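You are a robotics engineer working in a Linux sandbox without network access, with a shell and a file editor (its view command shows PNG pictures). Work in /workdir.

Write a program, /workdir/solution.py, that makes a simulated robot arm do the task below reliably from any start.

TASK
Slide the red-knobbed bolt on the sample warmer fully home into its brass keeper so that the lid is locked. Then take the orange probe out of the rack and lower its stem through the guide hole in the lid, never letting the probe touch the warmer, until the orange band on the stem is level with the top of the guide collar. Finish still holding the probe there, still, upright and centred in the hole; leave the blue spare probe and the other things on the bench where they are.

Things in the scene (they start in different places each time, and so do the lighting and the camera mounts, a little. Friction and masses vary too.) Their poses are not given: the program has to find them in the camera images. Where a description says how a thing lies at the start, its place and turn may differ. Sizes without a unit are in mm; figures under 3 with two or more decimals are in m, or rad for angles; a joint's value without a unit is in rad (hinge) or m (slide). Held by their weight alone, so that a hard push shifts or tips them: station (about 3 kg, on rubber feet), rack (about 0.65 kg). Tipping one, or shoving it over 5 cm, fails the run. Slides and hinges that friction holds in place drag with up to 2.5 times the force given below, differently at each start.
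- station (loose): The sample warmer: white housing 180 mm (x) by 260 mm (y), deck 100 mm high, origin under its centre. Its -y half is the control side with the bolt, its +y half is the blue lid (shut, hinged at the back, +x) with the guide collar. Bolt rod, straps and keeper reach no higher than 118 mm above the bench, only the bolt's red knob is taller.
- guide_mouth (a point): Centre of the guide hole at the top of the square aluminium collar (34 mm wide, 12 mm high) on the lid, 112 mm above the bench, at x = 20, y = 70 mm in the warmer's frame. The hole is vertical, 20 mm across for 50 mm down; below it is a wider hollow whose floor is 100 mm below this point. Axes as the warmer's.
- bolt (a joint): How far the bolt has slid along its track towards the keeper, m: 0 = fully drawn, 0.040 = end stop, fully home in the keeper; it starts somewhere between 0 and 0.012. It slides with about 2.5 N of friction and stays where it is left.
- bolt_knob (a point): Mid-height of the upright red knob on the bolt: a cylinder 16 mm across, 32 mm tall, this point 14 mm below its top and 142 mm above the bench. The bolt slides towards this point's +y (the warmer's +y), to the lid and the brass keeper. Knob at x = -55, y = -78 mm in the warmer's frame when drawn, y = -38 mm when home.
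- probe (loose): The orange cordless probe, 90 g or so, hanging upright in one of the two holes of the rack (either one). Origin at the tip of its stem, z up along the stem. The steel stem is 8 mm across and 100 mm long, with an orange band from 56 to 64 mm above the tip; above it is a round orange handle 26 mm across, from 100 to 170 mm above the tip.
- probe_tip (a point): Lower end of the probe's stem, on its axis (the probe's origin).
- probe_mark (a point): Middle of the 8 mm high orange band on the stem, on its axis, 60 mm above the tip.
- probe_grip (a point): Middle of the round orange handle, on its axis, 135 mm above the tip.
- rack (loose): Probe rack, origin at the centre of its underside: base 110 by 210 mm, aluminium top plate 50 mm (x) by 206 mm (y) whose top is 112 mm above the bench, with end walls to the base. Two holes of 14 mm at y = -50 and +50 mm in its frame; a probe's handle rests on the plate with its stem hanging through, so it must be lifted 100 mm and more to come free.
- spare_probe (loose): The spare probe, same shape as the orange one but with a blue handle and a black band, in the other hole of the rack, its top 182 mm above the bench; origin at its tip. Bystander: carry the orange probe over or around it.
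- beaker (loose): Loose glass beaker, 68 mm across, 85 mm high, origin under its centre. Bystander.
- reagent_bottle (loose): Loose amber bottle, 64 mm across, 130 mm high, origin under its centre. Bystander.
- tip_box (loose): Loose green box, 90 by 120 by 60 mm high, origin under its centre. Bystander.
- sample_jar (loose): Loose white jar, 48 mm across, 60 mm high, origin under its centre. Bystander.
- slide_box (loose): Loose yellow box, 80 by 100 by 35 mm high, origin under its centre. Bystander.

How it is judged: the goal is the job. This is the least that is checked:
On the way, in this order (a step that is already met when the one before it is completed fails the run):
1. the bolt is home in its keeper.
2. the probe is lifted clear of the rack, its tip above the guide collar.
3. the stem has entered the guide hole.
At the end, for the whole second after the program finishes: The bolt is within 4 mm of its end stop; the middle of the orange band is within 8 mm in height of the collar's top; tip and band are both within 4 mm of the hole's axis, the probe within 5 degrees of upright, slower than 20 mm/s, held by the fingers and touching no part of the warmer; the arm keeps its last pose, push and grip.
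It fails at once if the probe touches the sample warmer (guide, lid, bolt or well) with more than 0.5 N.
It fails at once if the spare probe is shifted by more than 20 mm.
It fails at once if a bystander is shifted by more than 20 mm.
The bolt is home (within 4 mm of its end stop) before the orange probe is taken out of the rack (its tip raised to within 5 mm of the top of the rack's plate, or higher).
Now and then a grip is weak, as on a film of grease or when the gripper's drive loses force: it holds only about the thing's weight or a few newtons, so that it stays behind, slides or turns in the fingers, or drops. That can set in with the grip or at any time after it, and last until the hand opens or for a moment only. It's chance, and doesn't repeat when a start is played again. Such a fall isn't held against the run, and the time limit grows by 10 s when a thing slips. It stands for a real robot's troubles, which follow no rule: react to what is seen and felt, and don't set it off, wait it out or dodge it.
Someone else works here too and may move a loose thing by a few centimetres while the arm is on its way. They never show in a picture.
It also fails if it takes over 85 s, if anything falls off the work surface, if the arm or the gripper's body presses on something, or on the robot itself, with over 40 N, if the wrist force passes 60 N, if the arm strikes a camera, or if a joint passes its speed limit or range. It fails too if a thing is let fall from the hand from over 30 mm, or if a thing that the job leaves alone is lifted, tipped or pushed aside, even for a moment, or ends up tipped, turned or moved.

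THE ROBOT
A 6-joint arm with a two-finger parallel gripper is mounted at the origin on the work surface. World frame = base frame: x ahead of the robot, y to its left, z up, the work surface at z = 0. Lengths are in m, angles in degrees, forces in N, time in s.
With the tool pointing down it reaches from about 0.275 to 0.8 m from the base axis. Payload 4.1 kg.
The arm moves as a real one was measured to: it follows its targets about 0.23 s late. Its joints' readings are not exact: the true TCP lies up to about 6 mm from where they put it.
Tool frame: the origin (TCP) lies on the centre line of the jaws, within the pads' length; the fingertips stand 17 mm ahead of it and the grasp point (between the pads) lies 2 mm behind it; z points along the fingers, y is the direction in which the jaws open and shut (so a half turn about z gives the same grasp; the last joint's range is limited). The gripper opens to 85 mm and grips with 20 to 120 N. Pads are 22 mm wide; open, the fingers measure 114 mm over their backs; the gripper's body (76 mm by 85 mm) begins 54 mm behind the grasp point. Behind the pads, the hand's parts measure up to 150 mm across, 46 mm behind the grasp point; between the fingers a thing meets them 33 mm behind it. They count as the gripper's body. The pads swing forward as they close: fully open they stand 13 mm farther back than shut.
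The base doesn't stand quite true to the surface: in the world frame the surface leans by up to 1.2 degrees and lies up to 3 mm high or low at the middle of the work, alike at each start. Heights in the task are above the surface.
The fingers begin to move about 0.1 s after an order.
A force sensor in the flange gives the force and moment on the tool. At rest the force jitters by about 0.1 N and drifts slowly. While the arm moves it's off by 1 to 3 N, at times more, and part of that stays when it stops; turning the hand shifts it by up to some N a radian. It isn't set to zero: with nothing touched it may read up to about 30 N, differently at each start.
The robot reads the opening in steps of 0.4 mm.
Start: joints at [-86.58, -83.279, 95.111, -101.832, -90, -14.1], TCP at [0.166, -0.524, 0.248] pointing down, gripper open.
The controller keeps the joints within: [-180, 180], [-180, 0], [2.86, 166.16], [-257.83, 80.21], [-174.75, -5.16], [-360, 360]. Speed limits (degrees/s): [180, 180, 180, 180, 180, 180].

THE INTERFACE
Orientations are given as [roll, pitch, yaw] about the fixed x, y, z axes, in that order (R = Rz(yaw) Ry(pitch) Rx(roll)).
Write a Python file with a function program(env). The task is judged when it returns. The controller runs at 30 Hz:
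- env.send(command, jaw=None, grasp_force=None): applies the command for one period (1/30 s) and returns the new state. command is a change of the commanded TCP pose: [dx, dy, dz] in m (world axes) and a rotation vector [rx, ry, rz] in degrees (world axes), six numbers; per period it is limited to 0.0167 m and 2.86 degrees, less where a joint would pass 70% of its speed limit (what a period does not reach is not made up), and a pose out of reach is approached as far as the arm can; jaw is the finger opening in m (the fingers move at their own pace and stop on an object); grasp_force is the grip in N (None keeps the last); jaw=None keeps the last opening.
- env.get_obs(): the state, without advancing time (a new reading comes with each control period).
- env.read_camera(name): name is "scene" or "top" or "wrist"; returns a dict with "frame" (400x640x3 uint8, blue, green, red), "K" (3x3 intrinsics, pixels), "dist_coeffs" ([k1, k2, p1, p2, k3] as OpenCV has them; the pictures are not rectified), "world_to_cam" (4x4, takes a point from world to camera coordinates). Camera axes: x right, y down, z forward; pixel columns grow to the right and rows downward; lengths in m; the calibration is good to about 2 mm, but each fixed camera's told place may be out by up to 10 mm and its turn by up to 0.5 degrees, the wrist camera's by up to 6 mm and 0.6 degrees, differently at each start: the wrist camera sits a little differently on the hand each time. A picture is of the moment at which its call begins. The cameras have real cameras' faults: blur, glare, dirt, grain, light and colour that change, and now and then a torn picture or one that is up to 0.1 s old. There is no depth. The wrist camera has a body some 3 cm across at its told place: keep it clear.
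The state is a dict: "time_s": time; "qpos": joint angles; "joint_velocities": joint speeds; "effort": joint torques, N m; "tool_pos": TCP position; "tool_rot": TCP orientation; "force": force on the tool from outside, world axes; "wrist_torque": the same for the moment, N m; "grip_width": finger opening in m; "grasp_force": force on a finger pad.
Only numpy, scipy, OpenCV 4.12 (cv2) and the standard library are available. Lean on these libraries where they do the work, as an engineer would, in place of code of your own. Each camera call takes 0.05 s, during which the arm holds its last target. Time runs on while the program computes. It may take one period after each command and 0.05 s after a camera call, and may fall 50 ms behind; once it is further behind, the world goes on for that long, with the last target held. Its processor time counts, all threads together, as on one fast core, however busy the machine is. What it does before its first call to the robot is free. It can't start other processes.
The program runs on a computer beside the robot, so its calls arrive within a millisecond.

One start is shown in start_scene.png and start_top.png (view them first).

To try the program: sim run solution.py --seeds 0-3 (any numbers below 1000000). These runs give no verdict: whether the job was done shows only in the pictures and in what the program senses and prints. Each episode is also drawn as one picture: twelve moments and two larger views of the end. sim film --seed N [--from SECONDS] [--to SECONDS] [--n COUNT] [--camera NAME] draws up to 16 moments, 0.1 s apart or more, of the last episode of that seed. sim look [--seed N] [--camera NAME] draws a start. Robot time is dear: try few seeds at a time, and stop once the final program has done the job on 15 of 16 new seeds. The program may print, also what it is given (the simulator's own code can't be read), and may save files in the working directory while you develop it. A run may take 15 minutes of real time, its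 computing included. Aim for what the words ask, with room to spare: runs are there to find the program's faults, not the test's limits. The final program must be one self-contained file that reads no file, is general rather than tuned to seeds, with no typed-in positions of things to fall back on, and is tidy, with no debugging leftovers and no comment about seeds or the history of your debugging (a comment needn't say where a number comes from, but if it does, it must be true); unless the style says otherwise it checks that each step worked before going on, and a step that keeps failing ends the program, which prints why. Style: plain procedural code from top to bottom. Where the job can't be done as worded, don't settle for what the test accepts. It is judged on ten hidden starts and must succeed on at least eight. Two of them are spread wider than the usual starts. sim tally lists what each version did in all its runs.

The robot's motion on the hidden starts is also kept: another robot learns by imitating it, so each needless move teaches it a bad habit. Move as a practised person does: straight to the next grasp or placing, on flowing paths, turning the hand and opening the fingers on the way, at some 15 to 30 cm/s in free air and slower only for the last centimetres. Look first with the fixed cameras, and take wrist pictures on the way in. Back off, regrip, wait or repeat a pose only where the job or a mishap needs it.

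```bash
cd /workdir; ls -la; sim --help; sim run --help; sim look --help; sim film --help; nproc; python3 -c "import cv2,scipy,numpy;print(cv2.__version__,scipy.__version__,numpy.__version__)"
```

View /workdir/start_scene.png

View /workdir/start_top.png

```text
total 660
drwxr-xr-x  3 agent agent   4096 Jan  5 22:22 .
drwxr-xr-x 23 root  root    4096 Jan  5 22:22 ..
drwxr-xr-x  2 agent agent   4096 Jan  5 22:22 pics
-rw-r--r--  1 agent agent 360165 Jan  1  1970 start_scene.png
-rw-r--r--  1 agent agent 300977 Jan  1  1970 start_top.png
usage: sim [-h] {run,look,film,tally} ...

positional arguments:
  {run,look,film,tally}

options:
  -h, --help            show this help message and exit
usage: sim run [-h] [--seeds SEEDS] [--film] program

positional arguments:
  program

options:
  -h, --help     show this help message and exit
  --seeds SEEDS
  --film
usage: sim look [-h] [--seed SEED] [--camera CAMERA]

options:
  -h, --help       show this help message and exit
  --seed SEED
  --camera CAMERA
usage: sim film [-h] [--seed SEED] [--from START] [--to STOP] [--n N]
                [--camera CAMERA]

options:
  -h, --help       show this help message and exit
  --seed SEED
  --from START
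  --to STOP
  --n N
  --camera CAMERA
4
4.12.0 1.16.1 2.3.5
```

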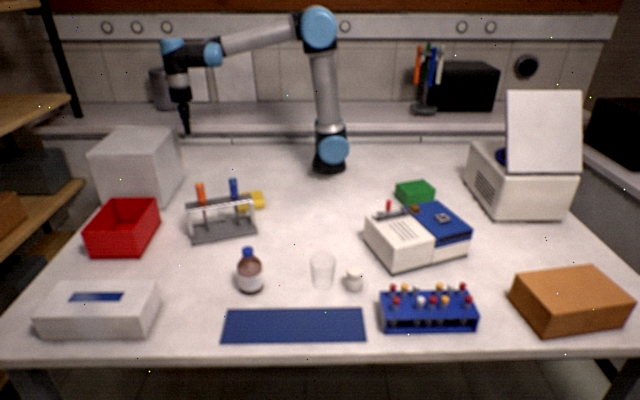

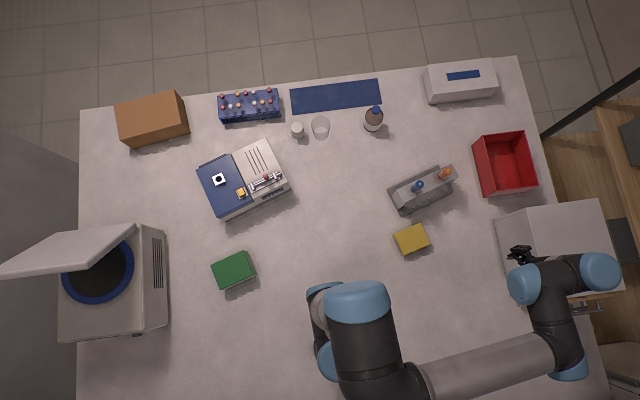

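```bash
cd /workdir; for s in 0 1 2 3 4 5 6 7; do sim look --seed $s --camera top; done; sim look --seed 0 --camera wrist; sim look --seed 1; ls pics; sim tally
```

```text
picture: /workdir/pics/look_1.png
picture: /workdir/pics/look_2.png
picture: /workdir/pics/look_3.png
picture: /workdir/pics/look_4.png
picture: /workdir/pics/look_5.png
picture: /workdir/pics/look_6.png
picture: /workdir/pics/look_7.png
picture: /workdir/pics/look_8.png
picture: /workdir/pics/look_9.png
picture: /workdir/pics/look_10.png
look_1.png
look_10.png
look_2.png
look_3.png
look_4.png
look_5.png
look_6.png
look_7.png
look_8.png
look_9.png
no runs yet
```

```bash
cd /workdir; python3 -c "
import cv2,numpy as np
im=[cv2.imread(f'pics/look_{i}.png') for i in range(1,11)]
print([i.shape for i in im])
cv2.imwrite('m.png',np.vstack([np.hstack(im[i:i+2]) for i in range(0,8,2)]))"
```

View /workdir/m.png

View /workdir/pics/look_9.png

View /workdir/pics/look_10.png

```text
[(400, 640, 3), (400, 640, 3), (400, 640, 3), (400, 640, 3), (400, 640, 3), (400, 640, 3), (400, 640, 3), (400, 640, 3), (400, 640, 3), (400, 640, 3)]
```

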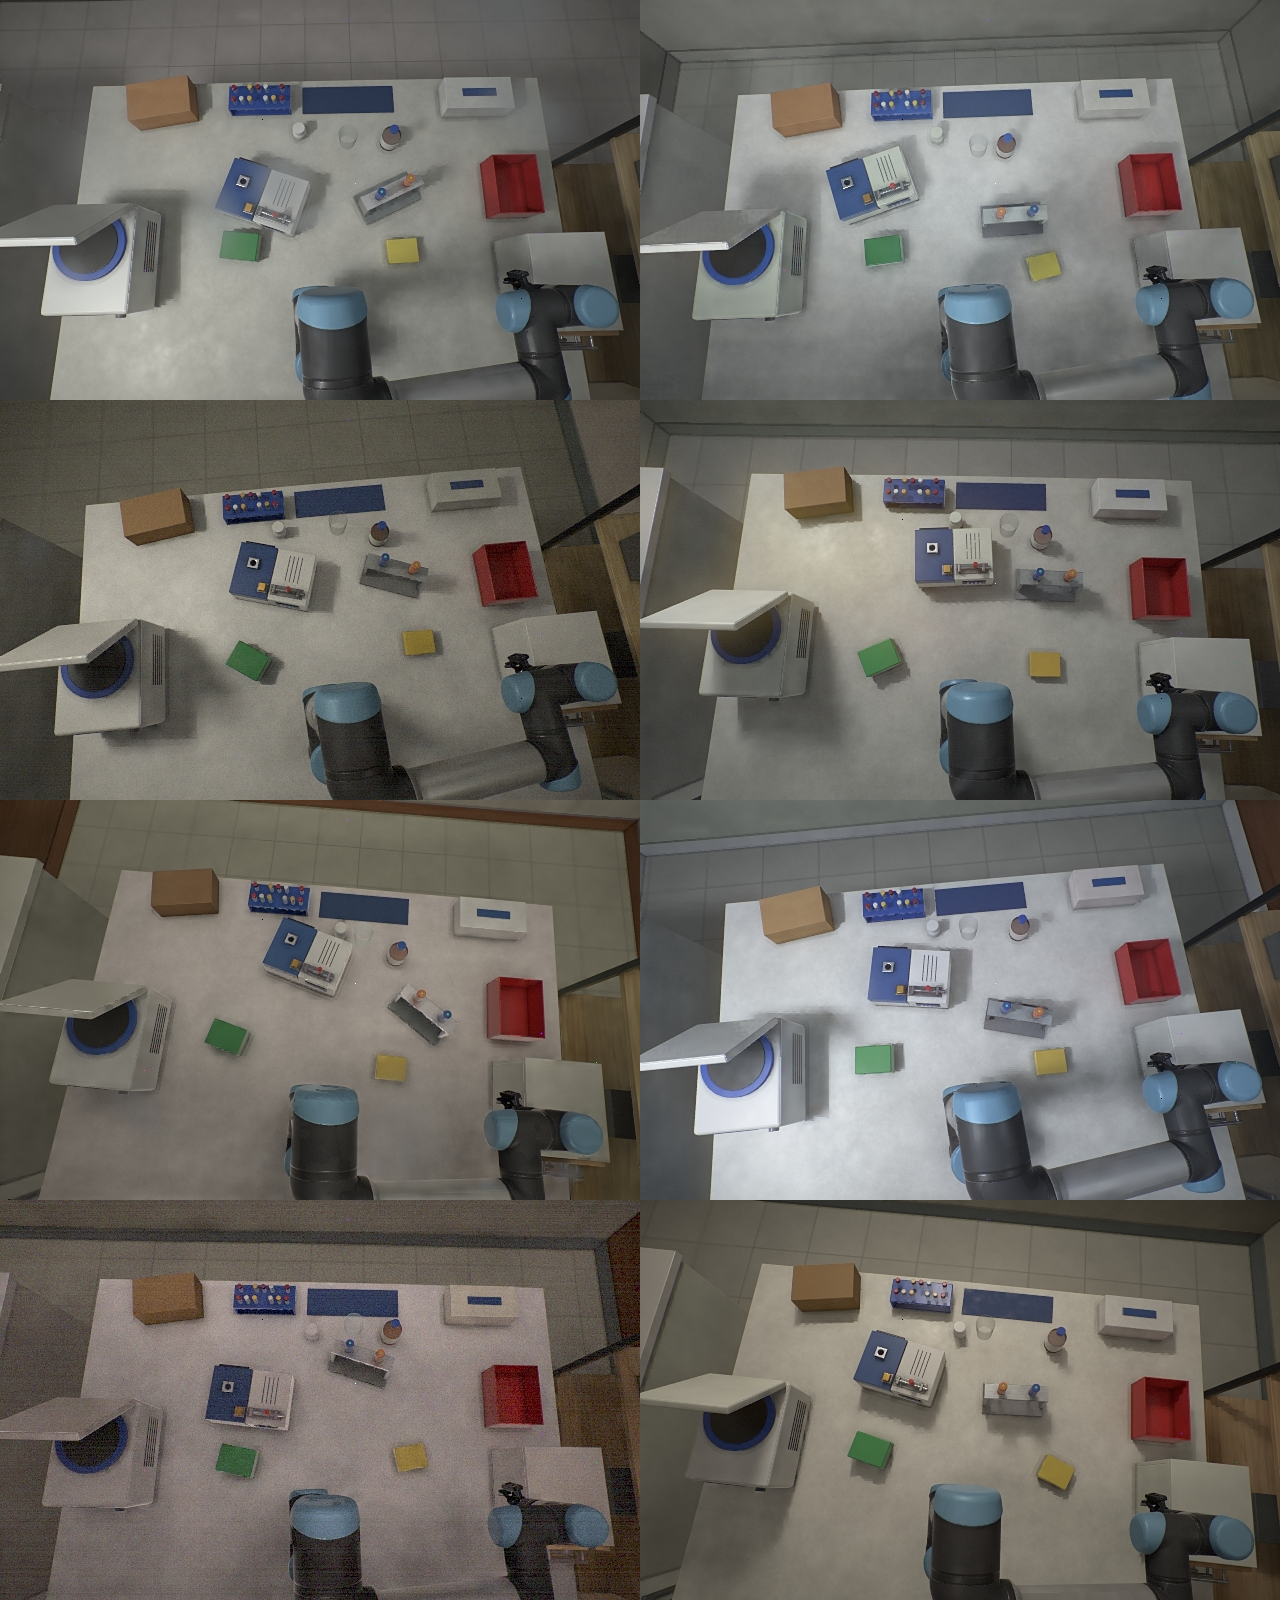

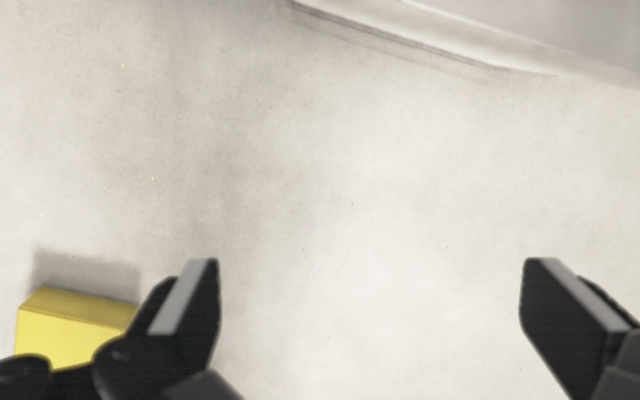

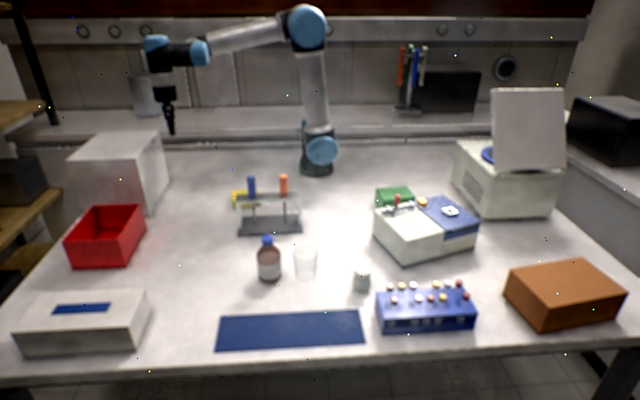

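```bash
cd /workdir; mkdir -p d; cat > grab.py <<'E'
import numpy as np, pickle, os
from scipy.spatial.transform import Rotation as R
def program(env):
    np.set_printoptions(precision=4,suppress=True)
    o=env.get_obs(); print(o)
    d={n:env.read_camera(n) for n in('top','scene','wrist')}
    T=np.eye(4);T[:3,:3]=R.from_euler('xyz',o['tool_rot'],degrees=True).as_matrix();T[:3,3]=o['tool_pos']
    for n,c in d.items():
        print(n,c.keys(),np.array(c['K']),c['dist_coeffs'],np.linalg.inv(c['world_to_cam']),sep='\n')
    print(T,np.linalg.inv(T)@np.linalg.inv(d['wrist']['world_to_cam']),sep='\n')
    d['obs']=o
    pickle.dump(d,open('d/start_%d.pkl'%len([f for f in os.listdir('d') if f.startswith('start')]),'wb'))
E
sim run grab.py --seeds 0-1; ls d; sim tally
```

```text
seed 0: ran (1.45 s)
  peaks (forces smoothed over 0.04 s; joint_speed as a share of its limit): {'wrist_N': 0.02, 'joint_speed': 0.0}
  printed:
    {'time_s': 0.0, 'qpos': array([ -86.5803,  -83.2801,   95.1128, -101.8316,  -90.0002,  -14.103 ]), 'joint_velocities': array([ 0.0467, -0.0134, -0.0783, -0.0438, -0.08  ,  0.0167]), 'effort': array([ -0.1395, -27.8728, -22.6693,  -2.525 ,   0.0002,   0.0056]), 'tool_pos': array([ 0.1656, -0.5245,  0.2483]), 'tool_rot': array([-179.9999,    0.0012,  -72.4773]), 'force': array([ 3.248 ,  5.9309, -9.9144]), 'wrist_torque': array([ 0.1965, -0.015 ,  0.0563]), 'grasp_force': 0.0, 'grip_width': 0.08532000000000001}
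    top
    dict_keys(['frame', 'K', 'dist_coeffs', 'world_to_cam'])
    [[359.5      0.     327.5389]
     [  0.     359.1111 200.    ]
     [  0.       0.       1.    ]]
    [-0.0546  0.0641  0.0003 -0.     -0.0207]
    [[-0.0276 -0.9759  0.2167  0.2319]
     [-0.9996  0.029   0.0033 -0.0411]
     [-0.0096 -0.2165 -0.9762  1.2244]
     [ 0.      0.      0.      1.    ]]
    scene
    dict_keys(['frame', 'K', 'dist_coeffs', 'world_to_cam'])
    [[392.82   0.   321.86]
     [  0.   392.22 203.25]
     [  0.     0.     1.  ]]
    [-0.0536  0.0599  0.0004  0.0013 -0.0205]
    [[ 0.0567  0.5143 -0.8558  1.5287]
     [ 0.9983 -0.0157  0.0567 -0.0902]
     [ 0.0157 -0.8575 -0.5143  0.7479]
     [ 0.      0.      0.      1.    ]]
    wrist
    dict_keys(['frame', 'K', 'dist_coeffs', 'world_to_cam'])
    [[492.    0.  319.6]
     [  0.  492.  169. ]
     [  0.    0.    1. ]]
    [ 0.16 -0.22  0.    0.    0.  ]
    [[-0.9534 -0.2907 -0.0806  0.1964]
     [-0.3016  0.9197  0.2512 -0.5833]
     [ 0.0011  0.2638 -0.9646  0.3738]
     [ 0.      0.      0.      1.    ]]
    [[ 0.3011 -0.9536 -0.      0.1656]
     [-0.9536 -0.3011  0.     -0.5245]
     [-0.     -0.     -1.      0.2483]
     [ 0.      0.      0.      1.    ]]
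    [[ 0.0006 -0.9646 -0.2638  0.0654]
     [ 1.      0.0002  0.0012 -0.0117]
     [-0.0011 -0.2638  0.9646 -0.1255]
     [ 0.      0.      0.      1.    ]]
seed 1: ran (1.45 s)
  peaks (forces smoothed over 0.04 s; joint_speed as a share of its limit): {'wrist_N': 0.02, 'joint_speed': 0.0}
  printed:
    {'time_s': 0.0, 'qpos': array([ -86.5797,  -83.2787,   95.1115, -101.8322,  -90.0002,  -14.1003]), 'joint_velocities': array([-0.0063,  0.024 , -0.067 , -0.0151,  0.0675,  0.0836]), 'effort': array([ -0.1366, -27.8909, -22.6625,  -2.523 ,   0.0155,   0.0129]), 'tool_pos': array([ 0.1656, -0.5245,  0.2483]), 'tool_rot': array([179.9999,   0.0005, -72.4794]), 'force': array([ 0.7971, -5.8763, -2.5626]), 'wrist_torque': array([0.02  , 0.0019, 0.0153]), 'grasp_force': 0.0, 'grip_width': 0.08532000000000001}
    top
    dict_keys(['frame', 'K', 'dist_coeffs', 'world_to_cam'])
    [[359.5      0.     327.5389]
     [  0.     359.1111 200.    ]
     [  0.       0.       1.    ]]
    [-0.0546  0.0641  0.0003 -0.     -0.0207]
    [[-0.0391 -0.9736  0.2247  0.2094]
     [-0.999   0.0424  0.0101 -0.0291]
     [-0.0194 -0.2241 -0.9744  1.2423]
     [ 0.      0.      0.      1.    ]]
    scene
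    dict_keys(['frame', 'K', 'dist_coeffs', 'world_to_cam'])
    [[392.82   0.   321.86]
     [  0.   392.22 203.25]
     [  0.     0.     1.  ]]
    [-0.0536  0.0599  0.0004  0.0013 -0.0205]
    [[ 0.0806  0.4966 -0.8642  1.5333]
     [ 0.9966 -0.0251  0.0785 -0.1102]
     [ 0.0173 -0.8676 -0.4969  0.7055]
     [ 0.      0.      0.      1.    ]]
    wrist
    dict_keys(['frame', 'K', 'dist_coeffs', 'world_to_cam'])
    [[492.    0.  319.6]
     [  0.  492.  169. ]
     [  0.    0.    1. ]]
    [ 0.16 -0.22  0.    0.    0.  ]
    [[-0.9534 -0.2907 -0.0806  0.1964]
     [-0.3016  0.9197  0.2512 -0.5833]
     [ 0.0011  0.2638 -0.9646  0.3738]
     [ 0.      0.      0.      1.    ]]
    [[ 0.301  -0.9536 -0.      0.1656]
     [-0.9536 -0.301   0.     -0.5245]
     [-0.      0.     -1.      0.2483]
     [ 0.      0.      0.      1.    ]]
    [[ 0.0006 -0.9646 -0.2638  0.0654]
     [ 1.      0.0003  0.0012 -0.0117]
     [-0.0011 -0.2638  0.9646 -0.1255]
     [ 0.      0.      0.      1.    ]]
2 run
start_0.pkl
start_1.pkl
version 1, grab.py: 2 runs, on seeds 0-1; peak wrist force 0 N, highest fall 0 mm, largest shift of a thing to be left alone 0 mm
The program as it stands hasn't run.
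```

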